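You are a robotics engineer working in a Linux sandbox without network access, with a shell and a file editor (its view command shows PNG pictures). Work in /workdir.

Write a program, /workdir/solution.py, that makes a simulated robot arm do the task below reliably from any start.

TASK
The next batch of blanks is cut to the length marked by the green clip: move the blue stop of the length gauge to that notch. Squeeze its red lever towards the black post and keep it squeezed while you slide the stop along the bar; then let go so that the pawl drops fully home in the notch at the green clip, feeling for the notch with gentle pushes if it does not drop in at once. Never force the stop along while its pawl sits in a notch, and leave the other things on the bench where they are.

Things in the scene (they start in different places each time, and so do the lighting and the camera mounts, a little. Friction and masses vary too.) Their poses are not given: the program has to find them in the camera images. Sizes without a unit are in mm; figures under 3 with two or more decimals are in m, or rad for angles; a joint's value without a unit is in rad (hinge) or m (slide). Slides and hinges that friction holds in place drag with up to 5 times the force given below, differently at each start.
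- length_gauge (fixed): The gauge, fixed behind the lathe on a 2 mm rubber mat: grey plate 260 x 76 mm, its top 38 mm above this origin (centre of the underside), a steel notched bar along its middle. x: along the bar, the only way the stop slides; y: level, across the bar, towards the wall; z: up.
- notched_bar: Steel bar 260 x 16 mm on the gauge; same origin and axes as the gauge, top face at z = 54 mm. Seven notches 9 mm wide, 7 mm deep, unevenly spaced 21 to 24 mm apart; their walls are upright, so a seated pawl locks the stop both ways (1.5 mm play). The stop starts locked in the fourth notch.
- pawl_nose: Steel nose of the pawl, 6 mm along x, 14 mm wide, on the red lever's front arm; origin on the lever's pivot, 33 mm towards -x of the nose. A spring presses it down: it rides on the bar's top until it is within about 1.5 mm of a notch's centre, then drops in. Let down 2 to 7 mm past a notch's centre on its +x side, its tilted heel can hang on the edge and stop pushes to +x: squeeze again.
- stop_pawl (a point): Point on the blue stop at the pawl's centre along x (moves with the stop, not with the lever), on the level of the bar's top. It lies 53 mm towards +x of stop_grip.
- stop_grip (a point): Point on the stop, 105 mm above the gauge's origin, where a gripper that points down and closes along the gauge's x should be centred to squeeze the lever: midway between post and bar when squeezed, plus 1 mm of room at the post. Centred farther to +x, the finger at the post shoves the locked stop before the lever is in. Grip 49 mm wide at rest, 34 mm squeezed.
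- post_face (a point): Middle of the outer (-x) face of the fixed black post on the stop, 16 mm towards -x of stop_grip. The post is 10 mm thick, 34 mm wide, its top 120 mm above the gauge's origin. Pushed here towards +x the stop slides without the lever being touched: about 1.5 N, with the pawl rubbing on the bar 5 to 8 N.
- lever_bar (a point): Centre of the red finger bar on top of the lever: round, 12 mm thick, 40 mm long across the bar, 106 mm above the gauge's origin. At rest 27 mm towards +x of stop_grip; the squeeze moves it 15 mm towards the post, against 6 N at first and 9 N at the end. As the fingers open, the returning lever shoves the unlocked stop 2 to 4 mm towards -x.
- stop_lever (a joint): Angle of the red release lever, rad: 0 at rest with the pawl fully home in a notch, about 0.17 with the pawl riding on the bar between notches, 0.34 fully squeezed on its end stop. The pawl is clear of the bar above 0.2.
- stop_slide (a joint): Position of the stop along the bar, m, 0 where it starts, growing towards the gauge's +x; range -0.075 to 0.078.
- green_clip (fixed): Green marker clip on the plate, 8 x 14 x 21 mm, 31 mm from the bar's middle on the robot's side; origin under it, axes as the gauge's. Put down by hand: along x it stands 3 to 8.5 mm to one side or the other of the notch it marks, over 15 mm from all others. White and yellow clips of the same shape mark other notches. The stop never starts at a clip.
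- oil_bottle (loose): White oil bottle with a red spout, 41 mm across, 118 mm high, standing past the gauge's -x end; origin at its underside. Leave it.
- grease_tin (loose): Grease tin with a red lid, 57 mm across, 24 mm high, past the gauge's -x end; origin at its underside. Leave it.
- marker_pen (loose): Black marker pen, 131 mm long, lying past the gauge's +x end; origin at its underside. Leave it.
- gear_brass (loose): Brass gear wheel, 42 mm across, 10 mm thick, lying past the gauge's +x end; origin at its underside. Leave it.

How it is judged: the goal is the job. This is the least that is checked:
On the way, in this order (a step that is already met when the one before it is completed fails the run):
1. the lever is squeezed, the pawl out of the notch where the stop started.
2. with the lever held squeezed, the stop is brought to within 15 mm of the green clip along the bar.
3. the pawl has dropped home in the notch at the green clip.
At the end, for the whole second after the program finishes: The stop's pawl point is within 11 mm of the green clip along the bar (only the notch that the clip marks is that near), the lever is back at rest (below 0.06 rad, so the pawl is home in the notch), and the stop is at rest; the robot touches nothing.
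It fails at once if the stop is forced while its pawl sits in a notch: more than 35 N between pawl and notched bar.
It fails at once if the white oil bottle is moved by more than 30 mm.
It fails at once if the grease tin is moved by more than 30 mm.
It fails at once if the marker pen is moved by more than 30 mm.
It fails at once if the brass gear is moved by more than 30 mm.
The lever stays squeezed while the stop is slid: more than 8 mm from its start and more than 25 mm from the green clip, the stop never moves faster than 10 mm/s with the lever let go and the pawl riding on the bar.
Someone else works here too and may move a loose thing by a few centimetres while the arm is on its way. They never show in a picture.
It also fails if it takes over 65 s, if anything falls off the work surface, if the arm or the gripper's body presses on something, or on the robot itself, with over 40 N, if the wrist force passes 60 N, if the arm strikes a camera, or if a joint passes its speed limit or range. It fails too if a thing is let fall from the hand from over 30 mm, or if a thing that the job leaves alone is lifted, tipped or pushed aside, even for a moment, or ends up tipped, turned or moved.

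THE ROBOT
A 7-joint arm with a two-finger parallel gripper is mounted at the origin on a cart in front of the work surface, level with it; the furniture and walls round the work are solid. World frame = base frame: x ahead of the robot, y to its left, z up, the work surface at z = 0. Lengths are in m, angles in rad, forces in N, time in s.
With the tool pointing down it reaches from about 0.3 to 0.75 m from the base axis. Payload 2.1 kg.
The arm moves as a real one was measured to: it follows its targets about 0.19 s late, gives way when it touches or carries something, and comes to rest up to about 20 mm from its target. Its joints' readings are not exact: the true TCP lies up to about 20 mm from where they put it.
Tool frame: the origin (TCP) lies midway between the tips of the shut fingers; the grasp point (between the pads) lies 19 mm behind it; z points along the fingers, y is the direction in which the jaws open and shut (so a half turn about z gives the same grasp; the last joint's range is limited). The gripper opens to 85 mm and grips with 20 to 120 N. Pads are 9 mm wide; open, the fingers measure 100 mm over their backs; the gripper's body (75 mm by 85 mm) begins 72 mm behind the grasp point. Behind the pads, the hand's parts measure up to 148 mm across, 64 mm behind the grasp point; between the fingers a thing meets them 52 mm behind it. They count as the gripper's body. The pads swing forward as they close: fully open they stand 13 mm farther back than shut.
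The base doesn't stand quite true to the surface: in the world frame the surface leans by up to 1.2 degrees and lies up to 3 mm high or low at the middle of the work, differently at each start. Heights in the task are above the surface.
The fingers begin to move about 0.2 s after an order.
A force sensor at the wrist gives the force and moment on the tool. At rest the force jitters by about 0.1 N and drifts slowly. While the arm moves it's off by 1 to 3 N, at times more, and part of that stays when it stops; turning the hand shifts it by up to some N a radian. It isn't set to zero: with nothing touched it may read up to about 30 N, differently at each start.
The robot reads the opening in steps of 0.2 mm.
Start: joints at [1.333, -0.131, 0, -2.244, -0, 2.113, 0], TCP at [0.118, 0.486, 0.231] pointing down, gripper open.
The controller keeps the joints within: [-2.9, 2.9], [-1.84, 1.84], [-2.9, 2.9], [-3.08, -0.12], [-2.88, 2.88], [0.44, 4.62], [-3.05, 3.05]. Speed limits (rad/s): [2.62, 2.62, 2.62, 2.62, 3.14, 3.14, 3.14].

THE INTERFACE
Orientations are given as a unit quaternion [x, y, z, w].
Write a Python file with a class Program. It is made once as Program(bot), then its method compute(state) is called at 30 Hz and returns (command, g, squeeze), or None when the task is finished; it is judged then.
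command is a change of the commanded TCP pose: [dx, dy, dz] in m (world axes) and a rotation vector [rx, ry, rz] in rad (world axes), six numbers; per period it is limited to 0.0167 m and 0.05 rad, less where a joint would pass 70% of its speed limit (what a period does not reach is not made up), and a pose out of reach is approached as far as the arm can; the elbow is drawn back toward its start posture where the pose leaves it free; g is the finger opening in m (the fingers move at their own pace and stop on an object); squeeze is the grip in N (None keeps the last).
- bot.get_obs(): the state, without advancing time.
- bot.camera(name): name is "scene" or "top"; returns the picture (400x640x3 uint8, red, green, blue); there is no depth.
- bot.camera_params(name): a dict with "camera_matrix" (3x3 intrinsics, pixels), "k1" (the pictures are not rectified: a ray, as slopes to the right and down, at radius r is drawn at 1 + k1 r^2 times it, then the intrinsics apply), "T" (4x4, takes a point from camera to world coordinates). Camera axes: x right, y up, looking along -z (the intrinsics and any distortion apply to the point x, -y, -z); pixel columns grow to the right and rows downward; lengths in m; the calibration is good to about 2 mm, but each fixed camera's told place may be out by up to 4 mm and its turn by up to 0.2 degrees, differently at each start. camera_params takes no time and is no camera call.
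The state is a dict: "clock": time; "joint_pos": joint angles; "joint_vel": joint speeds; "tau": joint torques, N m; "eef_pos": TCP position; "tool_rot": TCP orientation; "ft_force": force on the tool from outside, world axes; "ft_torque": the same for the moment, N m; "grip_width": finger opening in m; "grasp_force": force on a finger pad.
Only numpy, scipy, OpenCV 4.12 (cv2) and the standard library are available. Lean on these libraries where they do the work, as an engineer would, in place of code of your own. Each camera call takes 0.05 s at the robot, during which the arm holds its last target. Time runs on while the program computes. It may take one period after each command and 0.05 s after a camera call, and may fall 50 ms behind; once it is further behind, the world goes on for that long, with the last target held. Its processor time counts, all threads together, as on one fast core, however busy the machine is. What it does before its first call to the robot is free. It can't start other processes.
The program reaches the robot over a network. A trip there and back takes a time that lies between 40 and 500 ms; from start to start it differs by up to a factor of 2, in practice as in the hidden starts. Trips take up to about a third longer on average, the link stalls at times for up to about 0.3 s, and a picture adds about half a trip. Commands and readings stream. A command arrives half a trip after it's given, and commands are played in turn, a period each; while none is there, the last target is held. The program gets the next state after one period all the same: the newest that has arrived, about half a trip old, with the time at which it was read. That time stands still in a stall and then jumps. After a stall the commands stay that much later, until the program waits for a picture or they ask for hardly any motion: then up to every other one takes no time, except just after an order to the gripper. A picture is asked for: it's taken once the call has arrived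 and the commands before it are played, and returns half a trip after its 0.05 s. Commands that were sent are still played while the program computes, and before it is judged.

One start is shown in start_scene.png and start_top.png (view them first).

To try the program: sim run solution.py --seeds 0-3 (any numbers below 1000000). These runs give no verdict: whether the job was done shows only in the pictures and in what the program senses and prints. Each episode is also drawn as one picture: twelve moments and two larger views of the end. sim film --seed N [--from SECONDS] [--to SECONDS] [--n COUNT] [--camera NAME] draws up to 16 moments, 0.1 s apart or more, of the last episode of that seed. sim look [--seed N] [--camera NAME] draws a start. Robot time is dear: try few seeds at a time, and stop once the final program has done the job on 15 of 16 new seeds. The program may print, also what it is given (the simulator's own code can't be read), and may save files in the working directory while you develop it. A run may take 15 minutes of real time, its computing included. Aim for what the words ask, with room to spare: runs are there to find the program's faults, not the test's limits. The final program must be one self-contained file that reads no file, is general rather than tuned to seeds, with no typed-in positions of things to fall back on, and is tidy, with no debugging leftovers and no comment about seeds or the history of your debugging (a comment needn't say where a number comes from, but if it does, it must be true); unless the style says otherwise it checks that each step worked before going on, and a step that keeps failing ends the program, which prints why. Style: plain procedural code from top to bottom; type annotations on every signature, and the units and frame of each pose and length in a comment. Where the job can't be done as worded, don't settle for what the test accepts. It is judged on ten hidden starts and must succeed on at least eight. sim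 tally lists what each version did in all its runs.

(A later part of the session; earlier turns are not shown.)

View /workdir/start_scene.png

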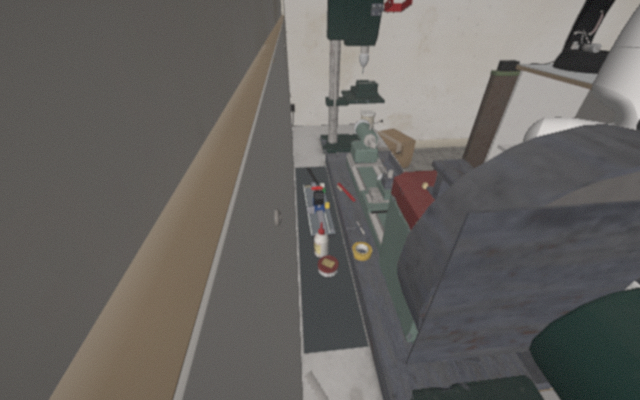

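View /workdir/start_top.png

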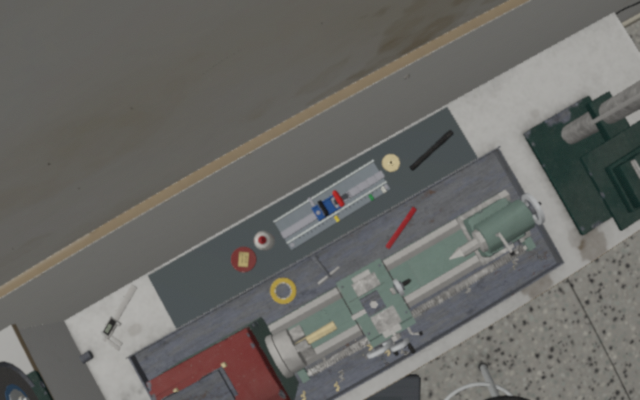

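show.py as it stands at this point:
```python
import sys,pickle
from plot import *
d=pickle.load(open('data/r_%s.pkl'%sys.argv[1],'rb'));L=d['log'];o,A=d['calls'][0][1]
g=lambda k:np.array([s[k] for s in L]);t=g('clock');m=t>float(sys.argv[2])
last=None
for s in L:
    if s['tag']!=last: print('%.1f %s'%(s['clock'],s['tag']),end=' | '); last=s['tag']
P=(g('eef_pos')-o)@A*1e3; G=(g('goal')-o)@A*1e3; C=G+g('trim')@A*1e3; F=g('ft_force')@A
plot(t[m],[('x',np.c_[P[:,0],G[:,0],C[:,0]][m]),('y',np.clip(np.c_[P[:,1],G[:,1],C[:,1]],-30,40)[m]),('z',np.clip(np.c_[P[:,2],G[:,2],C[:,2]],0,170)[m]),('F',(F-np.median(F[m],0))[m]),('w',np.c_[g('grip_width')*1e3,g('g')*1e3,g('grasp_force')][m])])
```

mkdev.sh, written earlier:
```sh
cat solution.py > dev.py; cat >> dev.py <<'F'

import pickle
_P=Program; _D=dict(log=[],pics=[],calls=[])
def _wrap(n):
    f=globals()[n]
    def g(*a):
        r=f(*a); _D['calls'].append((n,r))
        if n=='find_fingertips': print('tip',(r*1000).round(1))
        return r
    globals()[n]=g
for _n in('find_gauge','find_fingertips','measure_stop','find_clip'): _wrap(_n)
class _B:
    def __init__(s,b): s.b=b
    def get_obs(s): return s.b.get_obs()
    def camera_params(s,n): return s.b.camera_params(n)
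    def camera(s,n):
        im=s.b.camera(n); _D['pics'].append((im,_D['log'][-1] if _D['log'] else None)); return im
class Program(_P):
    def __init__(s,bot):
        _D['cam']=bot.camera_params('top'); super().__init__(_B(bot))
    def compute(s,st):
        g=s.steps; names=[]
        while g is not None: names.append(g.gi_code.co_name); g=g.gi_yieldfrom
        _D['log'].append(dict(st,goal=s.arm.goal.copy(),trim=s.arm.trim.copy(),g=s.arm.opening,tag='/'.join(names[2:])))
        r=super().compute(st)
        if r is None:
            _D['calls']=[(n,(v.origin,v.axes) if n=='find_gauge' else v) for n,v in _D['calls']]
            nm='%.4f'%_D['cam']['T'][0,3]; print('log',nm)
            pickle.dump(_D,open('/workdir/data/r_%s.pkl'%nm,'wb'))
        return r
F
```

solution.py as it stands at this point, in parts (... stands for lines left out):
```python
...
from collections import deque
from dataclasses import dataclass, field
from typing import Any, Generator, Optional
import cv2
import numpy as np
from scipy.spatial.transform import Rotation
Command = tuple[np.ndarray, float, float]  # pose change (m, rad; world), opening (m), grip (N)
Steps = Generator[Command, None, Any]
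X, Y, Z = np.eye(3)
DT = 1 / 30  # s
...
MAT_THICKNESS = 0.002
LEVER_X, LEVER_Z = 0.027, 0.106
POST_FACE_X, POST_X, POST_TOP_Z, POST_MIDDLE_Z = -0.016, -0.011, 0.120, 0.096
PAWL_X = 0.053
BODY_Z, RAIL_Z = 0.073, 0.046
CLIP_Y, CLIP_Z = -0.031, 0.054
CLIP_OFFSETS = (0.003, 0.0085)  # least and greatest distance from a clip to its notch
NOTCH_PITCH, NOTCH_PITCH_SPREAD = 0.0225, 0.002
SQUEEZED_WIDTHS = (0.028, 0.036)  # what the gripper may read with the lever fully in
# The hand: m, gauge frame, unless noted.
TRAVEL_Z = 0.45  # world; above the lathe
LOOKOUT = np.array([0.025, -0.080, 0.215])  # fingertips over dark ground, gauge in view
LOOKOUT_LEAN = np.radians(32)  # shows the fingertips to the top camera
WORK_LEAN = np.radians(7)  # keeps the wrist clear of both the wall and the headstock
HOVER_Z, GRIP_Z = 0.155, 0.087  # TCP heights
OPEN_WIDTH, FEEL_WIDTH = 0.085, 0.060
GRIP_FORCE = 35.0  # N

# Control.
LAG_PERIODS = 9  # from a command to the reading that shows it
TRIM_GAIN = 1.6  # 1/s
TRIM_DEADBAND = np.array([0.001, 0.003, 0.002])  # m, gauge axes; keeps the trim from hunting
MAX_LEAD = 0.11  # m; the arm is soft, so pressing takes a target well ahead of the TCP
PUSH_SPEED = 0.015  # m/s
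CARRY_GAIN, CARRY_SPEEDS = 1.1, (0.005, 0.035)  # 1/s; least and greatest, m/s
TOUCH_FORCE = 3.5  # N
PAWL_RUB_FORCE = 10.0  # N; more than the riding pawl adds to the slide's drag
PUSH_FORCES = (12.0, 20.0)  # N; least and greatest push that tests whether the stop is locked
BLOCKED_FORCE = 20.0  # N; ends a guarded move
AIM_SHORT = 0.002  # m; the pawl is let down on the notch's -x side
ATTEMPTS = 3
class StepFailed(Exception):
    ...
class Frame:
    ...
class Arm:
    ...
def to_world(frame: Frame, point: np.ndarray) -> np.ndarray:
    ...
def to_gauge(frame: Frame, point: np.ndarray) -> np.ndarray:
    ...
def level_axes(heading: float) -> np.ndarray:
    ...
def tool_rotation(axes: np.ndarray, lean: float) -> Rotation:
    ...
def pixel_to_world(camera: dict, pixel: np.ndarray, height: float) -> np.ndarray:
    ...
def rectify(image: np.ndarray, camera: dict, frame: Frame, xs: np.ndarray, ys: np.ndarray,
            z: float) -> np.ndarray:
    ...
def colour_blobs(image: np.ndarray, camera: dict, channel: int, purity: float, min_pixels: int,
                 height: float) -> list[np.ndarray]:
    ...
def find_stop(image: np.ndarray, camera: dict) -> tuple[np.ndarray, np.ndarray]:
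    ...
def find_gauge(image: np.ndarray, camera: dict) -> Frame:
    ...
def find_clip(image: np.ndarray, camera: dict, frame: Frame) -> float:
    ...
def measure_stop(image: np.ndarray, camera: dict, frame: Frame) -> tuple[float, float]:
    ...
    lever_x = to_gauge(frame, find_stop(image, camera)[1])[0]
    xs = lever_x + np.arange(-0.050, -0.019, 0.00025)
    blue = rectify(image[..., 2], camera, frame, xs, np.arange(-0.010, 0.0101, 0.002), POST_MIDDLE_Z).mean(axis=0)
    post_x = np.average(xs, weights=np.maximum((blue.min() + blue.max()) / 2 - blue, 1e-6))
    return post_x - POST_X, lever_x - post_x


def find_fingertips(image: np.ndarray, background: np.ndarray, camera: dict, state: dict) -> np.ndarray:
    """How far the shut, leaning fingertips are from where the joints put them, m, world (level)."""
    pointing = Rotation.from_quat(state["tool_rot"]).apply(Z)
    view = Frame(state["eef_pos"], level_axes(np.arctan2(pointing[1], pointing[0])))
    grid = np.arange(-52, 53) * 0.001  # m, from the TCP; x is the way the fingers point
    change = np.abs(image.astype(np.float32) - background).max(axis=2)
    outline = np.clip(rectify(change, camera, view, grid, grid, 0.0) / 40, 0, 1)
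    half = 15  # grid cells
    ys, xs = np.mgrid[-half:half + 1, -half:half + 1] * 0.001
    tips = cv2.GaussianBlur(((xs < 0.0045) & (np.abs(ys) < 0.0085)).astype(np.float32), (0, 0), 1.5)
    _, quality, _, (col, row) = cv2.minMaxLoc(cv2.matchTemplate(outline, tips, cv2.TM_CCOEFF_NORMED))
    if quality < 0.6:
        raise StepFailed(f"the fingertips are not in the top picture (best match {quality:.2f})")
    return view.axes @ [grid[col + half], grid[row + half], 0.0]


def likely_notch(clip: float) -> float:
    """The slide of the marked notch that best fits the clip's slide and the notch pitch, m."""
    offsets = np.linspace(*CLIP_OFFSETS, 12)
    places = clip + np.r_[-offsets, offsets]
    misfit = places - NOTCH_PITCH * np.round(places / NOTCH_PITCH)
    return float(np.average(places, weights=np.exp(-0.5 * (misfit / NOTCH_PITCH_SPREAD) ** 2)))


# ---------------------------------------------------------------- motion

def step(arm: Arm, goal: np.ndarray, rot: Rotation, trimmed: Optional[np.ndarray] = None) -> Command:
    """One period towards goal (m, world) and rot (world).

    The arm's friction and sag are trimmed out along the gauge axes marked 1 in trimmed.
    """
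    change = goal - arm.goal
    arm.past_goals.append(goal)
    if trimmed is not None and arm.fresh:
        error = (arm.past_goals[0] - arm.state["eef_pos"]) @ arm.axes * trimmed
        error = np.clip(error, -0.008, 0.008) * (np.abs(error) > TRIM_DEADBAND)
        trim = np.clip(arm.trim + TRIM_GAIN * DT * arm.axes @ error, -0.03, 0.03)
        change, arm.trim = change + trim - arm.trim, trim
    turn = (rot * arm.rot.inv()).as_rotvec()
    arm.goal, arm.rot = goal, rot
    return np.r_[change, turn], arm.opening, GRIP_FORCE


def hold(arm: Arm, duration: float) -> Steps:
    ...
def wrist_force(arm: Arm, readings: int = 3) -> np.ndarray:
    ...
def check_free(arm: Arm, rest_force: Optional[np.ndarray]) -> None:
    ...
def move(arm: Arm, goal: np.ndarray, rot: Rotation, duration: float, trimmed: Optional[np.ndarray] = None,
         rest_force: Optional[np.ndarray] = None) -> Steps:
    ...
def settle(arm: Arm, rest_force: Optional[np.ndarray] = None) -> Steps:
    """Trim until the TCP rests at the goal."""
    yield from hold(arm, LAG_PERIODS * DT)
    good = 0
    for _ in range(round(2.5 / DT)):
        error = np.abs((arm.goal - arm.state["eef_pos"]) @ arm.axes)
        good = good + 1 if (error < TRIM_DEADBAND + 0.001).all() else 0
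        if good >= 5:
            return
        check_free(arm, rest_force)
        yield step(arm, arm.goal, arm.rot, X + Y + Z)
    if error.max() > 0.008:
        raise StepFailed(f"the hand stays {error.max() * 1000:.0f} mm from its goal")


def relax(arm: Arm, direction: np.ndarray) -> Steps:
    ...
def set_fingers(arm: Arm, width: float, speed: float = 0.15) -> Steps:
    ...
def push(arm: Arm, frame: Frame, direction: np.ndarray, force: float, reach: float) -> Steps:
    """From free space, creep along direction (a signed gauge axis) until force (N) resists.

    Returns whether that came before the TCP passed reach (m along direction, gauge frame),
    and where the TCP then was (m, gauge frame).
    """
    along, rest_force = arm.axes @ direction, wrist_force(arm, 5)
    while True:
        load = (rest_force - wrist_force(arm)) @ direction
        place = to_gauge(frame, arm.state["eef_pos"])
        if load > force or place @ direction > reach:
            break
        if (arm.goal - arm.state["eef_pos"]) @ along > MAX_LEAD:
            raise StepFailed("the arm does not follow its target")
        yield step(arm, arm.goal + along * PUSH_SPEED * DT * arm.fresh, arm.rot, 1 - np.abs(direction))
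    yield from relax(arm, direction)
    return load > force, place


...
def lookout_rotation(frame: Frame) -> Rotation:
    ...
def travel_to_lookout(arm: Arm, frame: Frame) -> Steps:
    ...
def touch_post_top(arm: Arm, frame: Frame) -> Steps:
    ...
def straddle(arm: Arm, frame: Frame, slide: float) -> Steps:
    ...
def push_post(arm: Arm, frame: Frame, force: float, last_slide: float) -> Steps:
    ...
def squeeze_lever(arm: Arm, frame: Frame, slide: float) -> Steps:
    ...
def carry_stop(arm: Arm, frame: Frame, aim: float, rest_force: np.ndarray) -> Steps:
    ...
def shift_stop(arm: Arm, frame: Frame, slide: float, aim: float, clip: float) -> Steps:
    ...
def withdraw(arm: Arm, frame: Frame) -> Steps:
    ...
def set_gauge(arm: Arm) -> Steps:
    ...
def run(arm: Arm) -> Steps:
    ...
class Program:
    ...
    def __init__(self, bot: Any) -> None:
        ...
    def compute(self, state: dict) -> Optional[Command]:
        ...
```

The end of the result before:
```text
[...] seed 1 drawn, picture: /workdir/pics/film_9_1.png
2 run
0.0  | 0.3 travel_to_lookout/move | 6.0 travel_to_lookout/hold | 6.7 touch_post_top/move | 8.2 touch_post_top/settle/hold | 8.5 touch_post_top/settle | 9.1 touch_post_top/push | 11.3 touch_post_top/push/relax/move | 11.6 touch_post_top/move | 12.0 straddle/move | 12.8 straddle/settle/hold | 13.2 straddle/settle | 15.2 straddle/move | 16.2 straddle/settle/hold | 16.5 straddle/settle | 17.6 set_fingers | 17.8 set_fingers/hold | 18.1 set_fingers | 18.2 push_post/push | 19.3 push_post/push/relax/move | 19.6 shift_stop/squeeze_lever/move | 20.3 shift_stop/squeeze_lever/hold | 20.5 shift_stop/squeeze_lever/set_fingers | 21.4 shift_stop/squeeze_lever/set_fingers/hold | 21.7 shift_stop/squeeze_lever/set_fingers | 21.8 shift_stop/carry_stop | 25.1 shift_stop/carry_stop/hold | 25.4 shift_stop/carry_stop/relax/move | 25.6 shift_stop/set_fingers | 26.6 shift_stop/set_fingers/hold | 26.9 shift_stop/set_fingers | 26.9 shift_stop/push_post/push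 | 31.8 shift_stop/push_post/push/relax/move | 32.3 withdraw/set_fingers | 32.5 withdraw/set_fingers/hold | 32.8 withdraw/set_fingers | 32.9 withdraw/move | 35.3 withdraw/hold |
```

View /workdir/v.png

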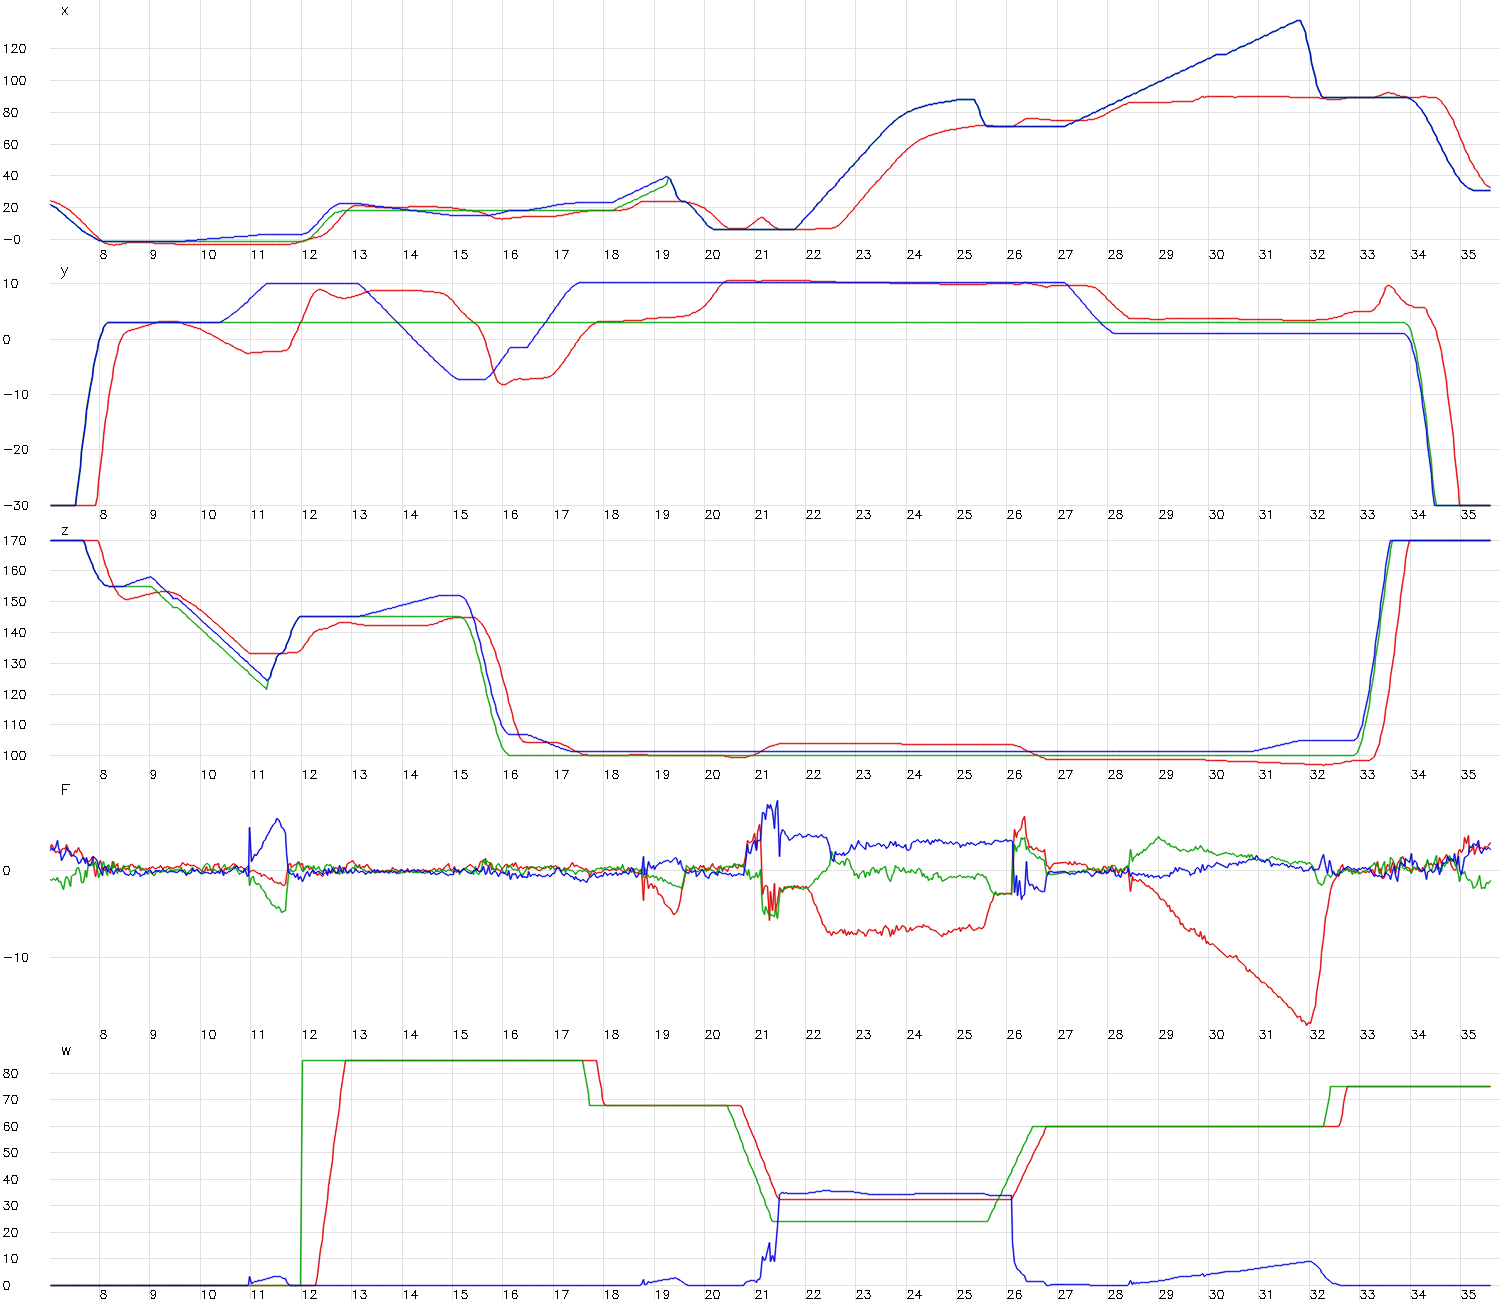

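```bash
cd /workdir; python3 show.py 0.5489 7
```

View /workdir/v.png

View /workdir/pics/film_9_1.png

```text
0.0  | 0.3 travel_to_lookout/move | 6.0 travel_to_lookout/hold | 6.7 touch_post_top/move | 8.2 touch_post_top/settle/hold | 8.5 touch_post_top/settle | 9.0 touch_post_top/push | 11.0 touch_post_top/push/relax/move | 11.3 touch_post_top/move | 11.7 straddle/move | 12.5 straddle/settle/hold | 12.8 straddle/settle | 12.9 straddle/move | 13.9 straddle/settle/hold | 14.2 straddle/settle | 14.4 set_fingers | 14.5 set_fingers/hold | 14.8 set_fingers | 14.9 push_post/push | 16.8 push_post/push/relax/move | 17.0 shift_stop/squeeze_lever/move | 17.7 shift_stop/squeeze_lever/hold | 17.9 shift_stop/squeeze_lever/set_fingers | 18.8 shift_stop/squeeze_lever/set_fingers/hold | 19.1 shift_stop/squeeze_lever/set_fingers | 19.3 shift_stop/carry_stop | 22.0 shift_stop/carry_stop/hold | 22.2 shift_stop/carry_stop/relax/move | 22.5 shift_stop/set_fingers | 23.4 shift_stop/set_fingers/hold | 23.7 shift_stop/set_fingers | 23.8 shift_stop/push_post/push | 27.8 shift_stop/push_post/push/relax/move | 28.2 withdraw/set_fingers | 28.3 withdraw/set_fingers/hold | 28.6 withdraw/set_fingers | 28.8 withdraw/move | 31.2 withdraw/hold |
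```

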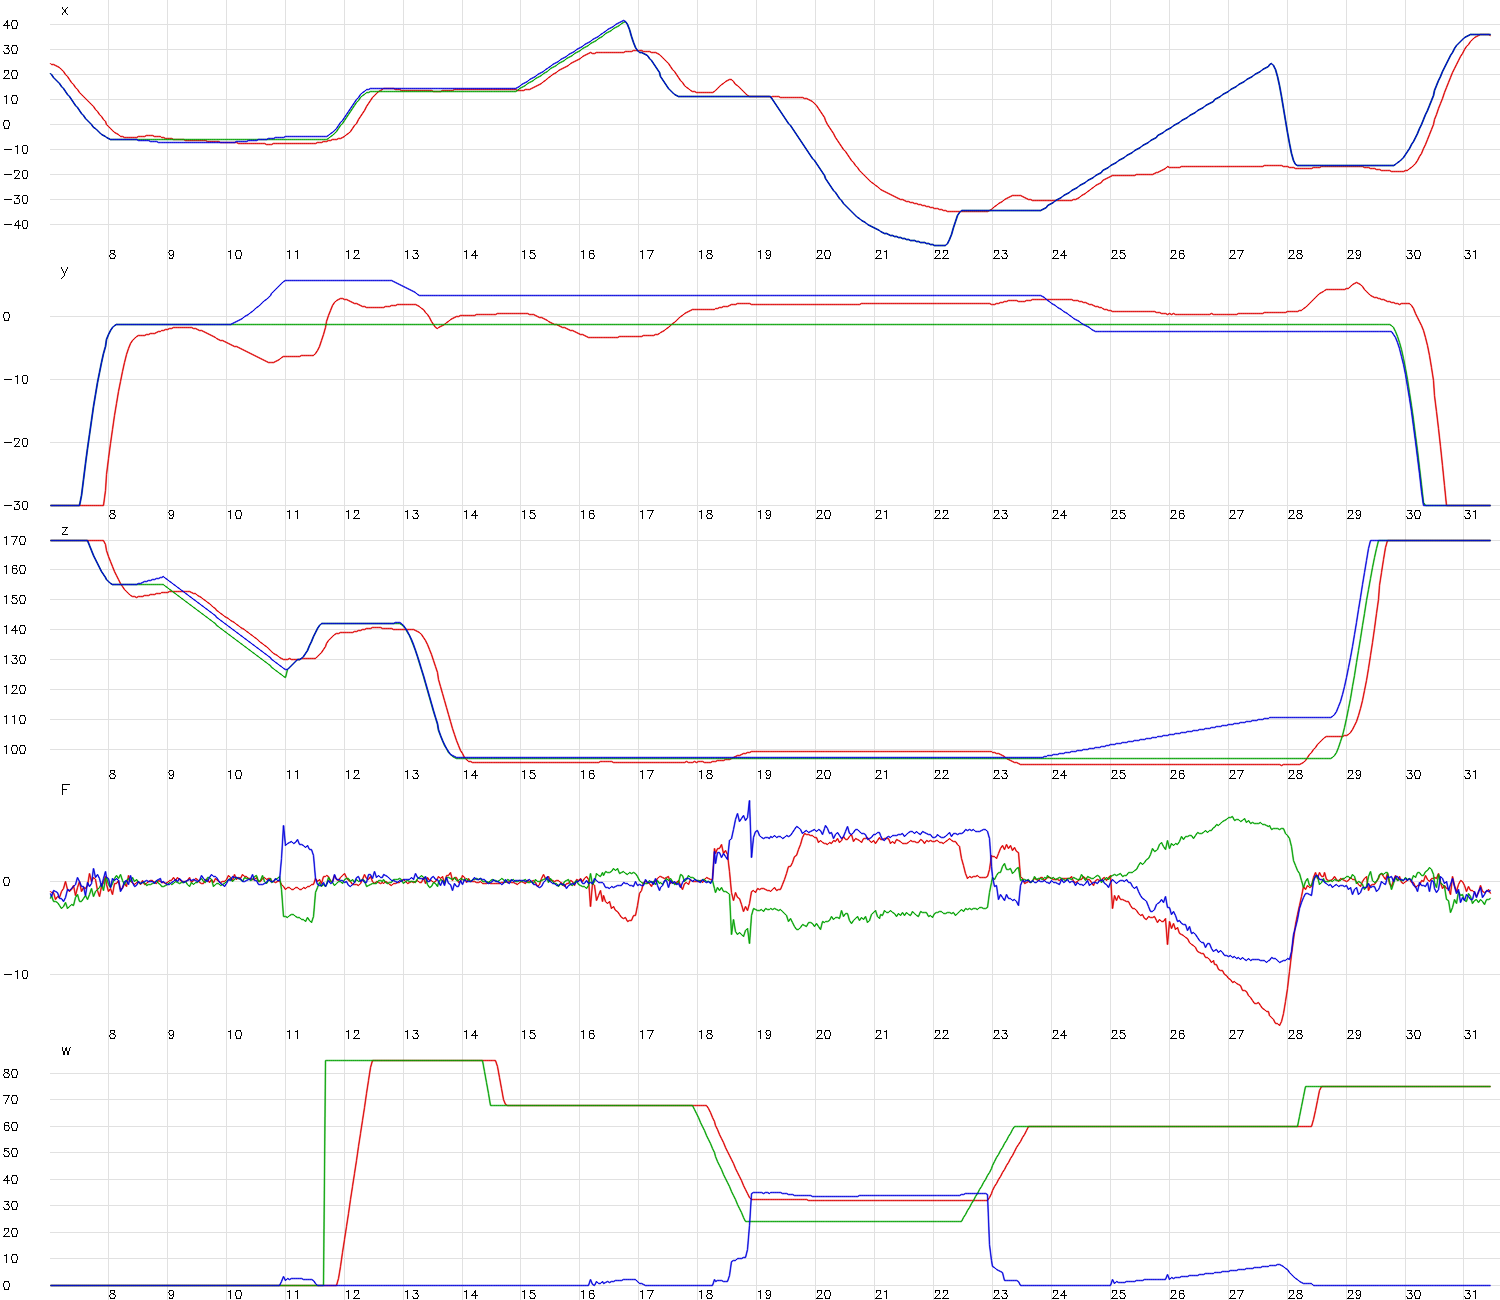

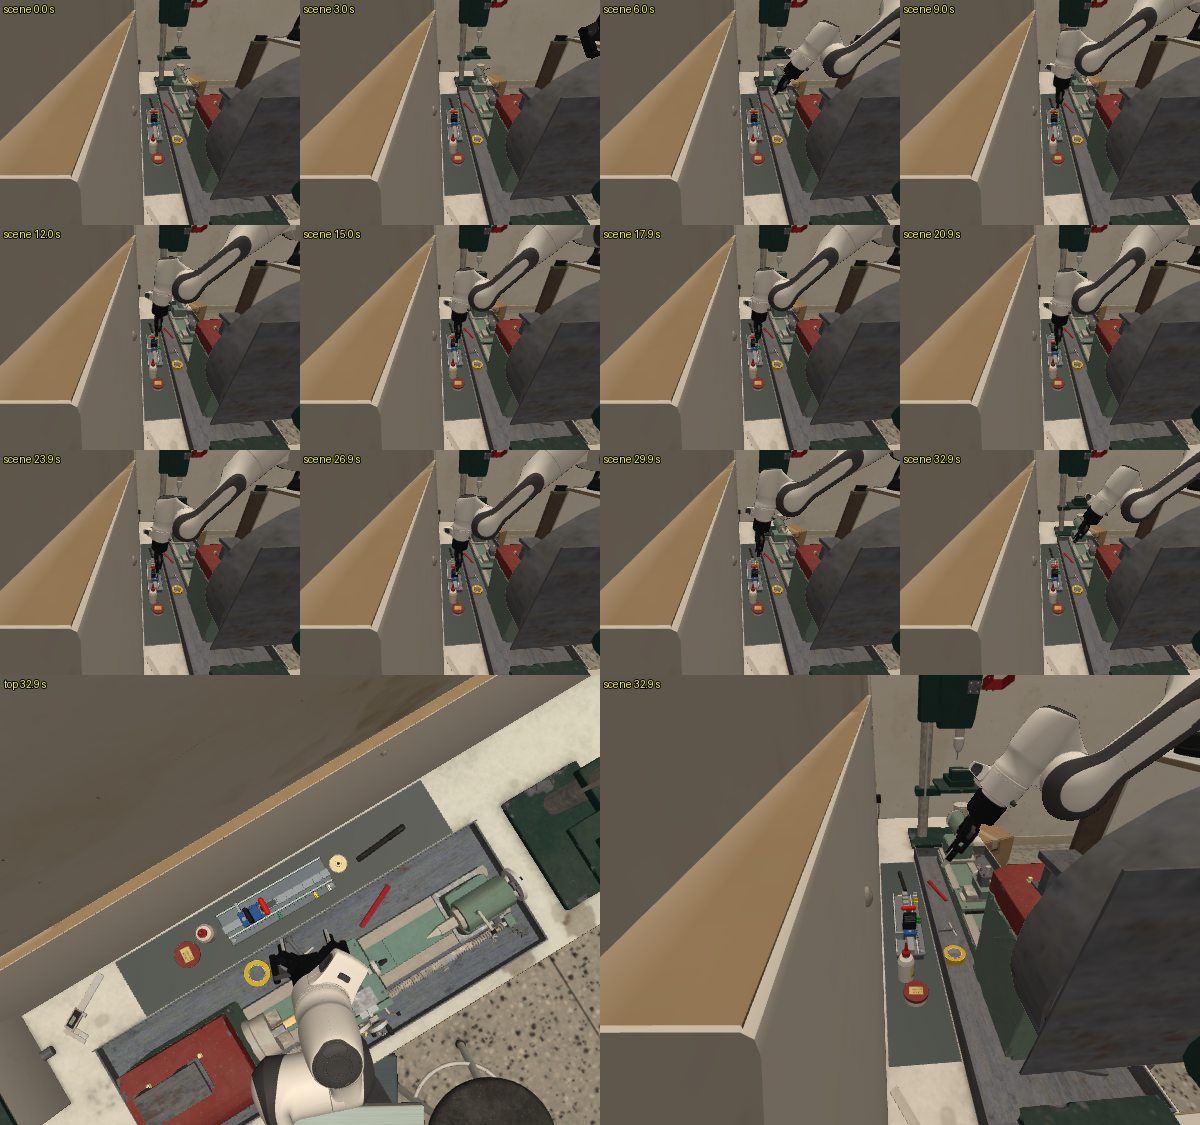

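```bash
cd /workdir; cat > tips.py <<'E'
import solution as S,pickle,glob,numpy as np,cv2,sys
from scipy.spatial.transform import Rotation
np.set_printoptions(precision=3,suppress=True)
ims=[]
for f in sorted(glob.glob('data/r_*')):
    d=pickle.load(open(f,'rb')); c=d['cam']; bg=d['pics'][0][0]; im,st=d['pics'][1]
    off=S.find_fingertips(im,bg,c,st); p=Rotation.from_quat(st['tool_rot']).apply(S.Z); o,A=d['calls'][0][1]
    v=S.Frame(st['eef_pos'],S.level_axes(np.arctan2(p[1],p[0]))); g=np.arange(-52,52,.5)*1e-3
    a=S.rectify(im,c,v,g,g,0); b=np.clip(np.abs(a-S.rectify(bg,c,v,g,g,0)).max(2)/40,0,1)[...,None].repeat(3,2)*255
    q=(off@v.axes*2000+104).astype(int)
    for k in(a,b): cv2.circle(k,(int(q[0]),int(q[1])),2,(255,0,255),-1)
    ims.append(np.vstack([a,b]).astype(np.uint8))
    L=d['log']; P=lambda s:(s['eef_pos']-o)@A*1e3
    t1=[s for s in L if s['tag']=='push_post/push']; t0=[s for s in L if s['tag']=='touch_post_top/push']
    if t1:
        fx=P(t1[-1])[0]-t1[-1]['grip_width']*500+16
        print(f[7:13],'vision',-(off@A)[:2]*1e3,'felt x %.1f  xerr %.1f dz %.1f'%(fx,fx+off@A[:,0]*1e3,P(t0[-1])[2]-120),'x on post %.1f'%(P(t0[-1])[0]-fx+11),'q3 %.2f q5 %.2f q6 %.2f'%tuple(st['joint_pos'][[2,4,5]]),'u,n',o@[.5,-.866,0],o@[.866,.5,0])
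while len(ims)%7: ims.append(ims[0]*0)
cv2.imwrite('v.png',np.vstack([np.hstack(ims[i:i+7]) for i in range(0,len(ims),7)])[:,:,::-1])
E
python3 tips.py
```

View /workdir/v.png

```text
0.5240 vision [9.433 3.002] felt x 6.0  xerr -3.4 dz 13.1 x on post 1.6 q3 -0.20 q5 -0.09 q6 2.95 u,n 0.21484592262594565 0.6097161323454381
0.5489 vision [ 4.794 -1.421] felt x 11.0  xerr 6.2 dz 10.3 x on post -7.6 q3 -0.17 q5 -0.13 q6 2.96 u,n 0.14815926687364558 0.6035315455172447
```

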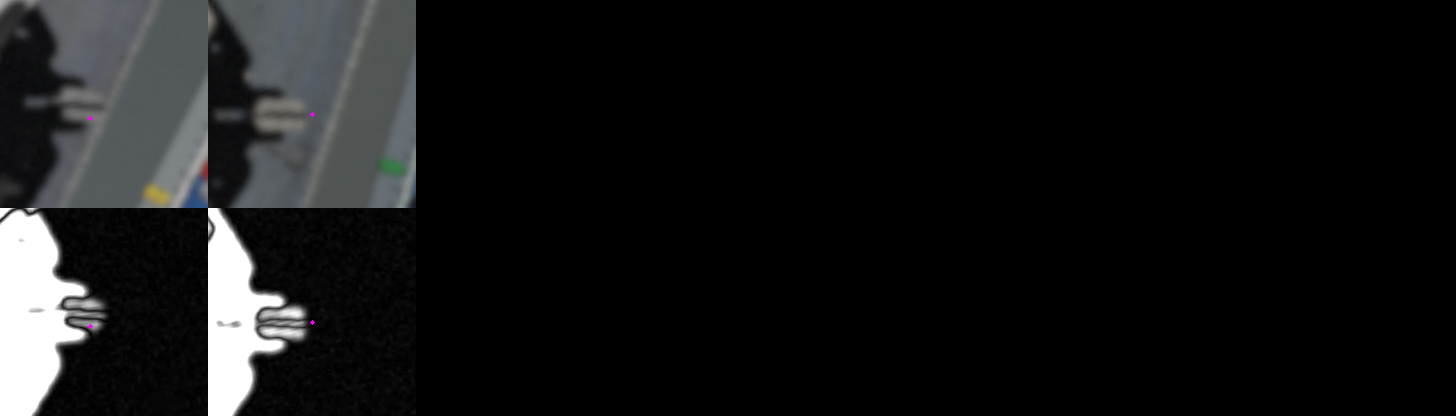

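```bash
cd /workdir; cat > t3.py <<'E'
import solution as S,pickle,glob,numpy as np,cv2,sys
from scipy.spatial.transform import Rotation
ims=[]
for f in sorted(glob.glob('data/r_*'))[:2]:
    d=pickle.load(open(f,'rb')); c=d['cam']; bg=d['pics'][0][0]; im,st=d['pics'][1]
    p=Rotation.from_quat(st['tool_rot']).apply(S.Z); print(np.degrees(np.arccos(-p[2])))
    v=S.Frame(st['eef_pos'],S.level_axes(np.arctan2(p[1],p[0]))); g=np.arange(-70,30,1/7)*1e-3; h=np.arange(-50,50,1/7)*1e-3
    a=S.rectify(im,c,v,g,h,.015); r=a.mean(2)/S.rectify(bg,c,v,g,h,.015).mean(2)
    print((c['T'][:3,3]-st['eef_pos'])@v.axes, np.percentile(r,[5,15,25]))
    k=np.clip(r*128,0,255).astype(np.uint8)[...,None].repeat(3,2).copy()
    for i in range(0,700,70):
        cv2.line(k,(i,0),(i,700),(0,160,255),1);cv2.line(k,(0,i),(700,i),(0,160,255),1);cv2.putText(k,str(i//7-70),(i+2,12),0,.45,(0,0,255));cv2.putText(k,str(i//7-50),(660,i-2),0,.45,(0,0,255))
    ims.append(k)
cv2.imwrite('v.png',np.hstack(ims))
E
python3 t3.py
```

View /workdir/v.png

```text
30.848152356949406
[-0.04879914  0.06938335  1.1900046 ] [0.1402579  0.15775915 0.23530116]
30.862659856014282
[0.01523608 0.00851097 1.18525353] [0.12660663 0.15085088 0.23359207]
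```

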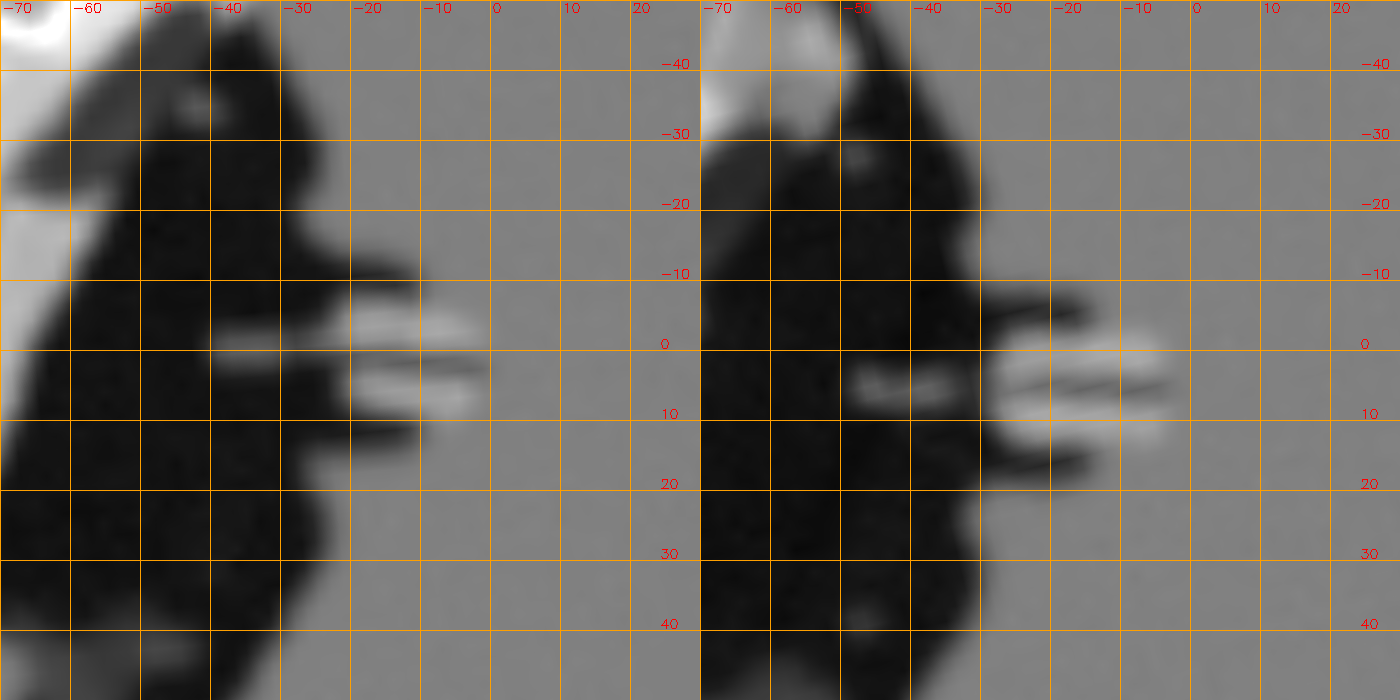

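```bash
cd /workdir; python3 - <<'E'
s=open('solution.py').read()
a=s.index('def find_fingertips');b=s.index('def likely_notch')
s=s[:a]+'''def find_fingertips(image: np.ndarray, background: np.ndarray, camera: dict, state: dict) -> np.ndarray:
    """How far the shut, leaning hand is from where the joints put it, m, world (level).

    Matches the outline of the hand's black parts against what has darkened since background.
    """
    pointing = Rotation.from_quat(state["tool_rot"]).apply(Z)
    view = Frame(state["eef_pos"], level_axes(np.arctan2(pointing[1], pointing[0])))  # x: where the fingers point
    ratio = (image.mean(axis=2) + 1) / (background.mean(axis=2) + 1)
    darkened = np.clip(1 - ratio / np.median(ratio), 0, 0.8)
    half, search = 34, 36  # mm: half the template's side; the greatest offset looked for
    grid = np.arange(-half - search, half + search + 1) * 0.001  # m, from the TCP
    outline = np.zeros((2 * half + 1, 2 * half + 1), np.float32)
    cv2.fillPoly(outline, [half + HAND_OUTLINE, half + HAND_OUTLINE * [1, -1]], 1.0)
    scores = cv2.matchTemplate(rectify(darkened, camera, view, grid, grid, HAND_OUTLINE_HEIGHT),
                               cv2.GaussianBlur(outline, (0, 0), 1.5), cv2.TM_CCOEFF_NORMED)
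    _, quality, _, (col, row) = cv2.minMaxLoc(scores)
    if quality < 0.8:
        raise StepFailed(f"the hand is not in the top picture (best match {quality:.2f})")
    return view.axes @ [col - search, row - search, 0] * 0.001


'''+s[b:]
s=s.replace('''GRIP_FORCE = 35.0  # N
''','''GRIP_FORCE = 35.0  # N
# One half of the shut hand's black parts seen from above at the lookout: mm ahead of and beside the TCP.
HAND_OUTLINE = np.array([[-34, 0], [-23, 0], [-23, 8], [-8, 9], [-8, 13], [-24, 14], [-26, 18], [-24, 27],
                         [-28, 34], [-34, 34]])
HAND_OUTLINE_HEIGHT = 0.03  # m above the TCP
''')
s=s.replace("arm.rot, 1 - np.abs(direction))","arm.rot,\n                   1 - np.abs(direction) if load < 1.5 else None)")
s=s.replace("trim = np.clip(arm.trim + TRIM_GAIN * DT * arm.axes @ error, -0.03, 0.03)","trim = arm.axes @ np.clip(arm.trim @ arm.axes + TRIM_GAIN * DT * error, -TRIM_LIMITS, TRIM_LIMITS)")
s=s.replace("TRIM_DEADBAND = np.array([0.001, 0.003, 0.002])  # m, gauge axes; keeps the trim from hunting","TRIM_DEADBAND = np.array([0.0015, 0.005, 0.003])  # m, gauge axes; keeps the trim from hunting\nTRIM_LIMITS = np.array([0.020, 0.005, 0.020])  # m, gauge axes; friction across the bar turns with each move")
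s=s.replace('''    if error.max() > 0.008:''','''    if (error > TRIM_DEADBAND + 0.006).any():''')
open('solution.py','w').write(s)
s=open('mkdev.sh').read()
s=s.replace("class _B:","""_cs=carry_stop
def carry_stop(arm,*a):
    r=yield from _cs(arm,*a); print('drag %.1f'%r); _D['scene']=arm.bot.b.camera('scene'); _D['scam']=arm.bot.camera_params('scene'); _D['sst']=arm.state
    return r
class _B:""")
open('mkdev.sh','w').write(s)
E
sed 's/if quality < 0.8:/print(quality)\n    if quality < 0.8:/' solution.py > solq.py; sed -i 's/import solution as S/import solq as S/' tips.py; python3 tips.py; rm data/r_*; sh mkdev.sh; sim run dev.py --seeds 2,4,5,6; python3 tips.py
```

View /workdir/v.png

```text
0.9655908346176147
0.5240 vision [1.348 0.429] felt x 6.0  xerr 4.7 dz 13.1 x on post 1.6 q3 -0.20 q5 -0.09 q6 2.95 u,n 0.21484592262594565 0.6097161323454381
0.9773850440979004
0.5489 vision [6.499 4.332] felt x 11.0  xerr 4.5 dz 10.3 x on post -7.6 q3 -0.17 q5 -0.13 q6 2.96 u,n 0.14815926687364558 0.6035315455172447
seed 2: ran (32.95 s, 0.09 s of it while the program computed)
  peaks (forces smoothed over 0.04 s; joint_speed as a share of its limit): {'wrist_N': 16.6, 'joint_speed': 0.38}
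  printed:
    green clip at +40.1 mm, notch expected at +45.4 mm
    tip [-0.2  1.   0. ]
    drag 5.2
    attempt 1: the stop holds at +48.8 mm
    seen: pawl +7.9 mm from the clip, lever 0.6 mm from rest
    done: the pawl is home in the notch at the green clip
    log 0.5053
seed 4: ran (32.4 s, 0.1 s of it while the program computed)
  peaks (forces smoothed over 0.04 s; joint_speed as a share of its limit): {'wrist_N': 14.57, 'joint_speed': 0.38}
  printed:
    green clip at +40.7 mm, notch expected at +45.7 mm
    tip [-6.7  4.   0. ]
    drag 4.0
    attempt 1: the stop holds at +48.6 mm
    seen: pawl +7.7 mm from the clip, lever 0.9 mm from rest
    done: the pawl is home in the notch at the green clip
    log 0.5437
seed 5: ran (32.32 s, 0.12 s of it while the program computed)
  peaks (forces smoothed over 0.04 s; joint_speed as a share of its limit): {'wrist_N': 15.0, 'joint_speed': 0.37}
  printed:
    green clip at -50.5 mm, notch expected at -44.9 mm
    tip [-3.2  0.2  0. ]
    drag 3.6
    attempt 1: the stop holds at -43.3 mm
    seen: pawl +9.3 mm from the clip, lever 0.2 mm from rest
    done: the pawl is home in the notch at the green clip
    log 0.5005
seed 6: ran (33.27 s, 0.11 s of it while the program computed)
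  peaks (forces smoothed over 0.04 s; joint_speed as a share of its limit): {'wrist_N': 18.02, 'joint_speed': 0.38}
  printed:
    green clip at +38.4 mm, notch expected at +44.6 mm
    tip [-4.1  0.7  0. ]
    drag 7.3
    attempt 1: the stop holds at +48.6 mm
    seen: pawl +9.8 mm from the clip, lever 0.5 mm from rest
    done: the pawl is home in the notch at the green clip
    log 0.5291
seed 2 drawn, picture: /workdir/pics/film_13_2.png
seed 4 drawn, picture: /workdir/pics/film_13_4.png
seed 5 drawn, picture: /workdir/pics/film_13_5.png
seed 6 drawn, picture: /workdir/pics/film_13_6.png
4 run
0.9732713103294373
0.5005 vision [1.425 2.823] felt x 6.7  xerr 5.3 dz 10.6 x on post -5.9 q3 -0.17 q5 -0.15 q6 2.96 u,n 0.12286483129278838 0.6016545181369392
0.9704100489616394
0.5053 vision [ 0.967 -0.256] felt x 5.6  xerr 4.6 dz 10.1 x on post -6.5 q3 -0.19 q5 -0.13 q6 2.96 u,n 0.18875709479261324 0.6094913795816767
0.9728905558586121
0.5291 vision [2.541 3.247] felt x 6.6  xerr 4.0 dz 12.8 x on post -5.6 q3 -0.21 q5 -0.10 q6 2.95 u,n 0.23488379579053587 0.6056002055499364
0.9758881330490112
0.5437 vision [6.471 4.374] felt x 10.3  xerr 3.8 dz 13.4 x on post -5.6 q3 -0.19 q5 -0.13 q6 2.96 u,n 0.1837922402047631 0.6024279458215258
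```

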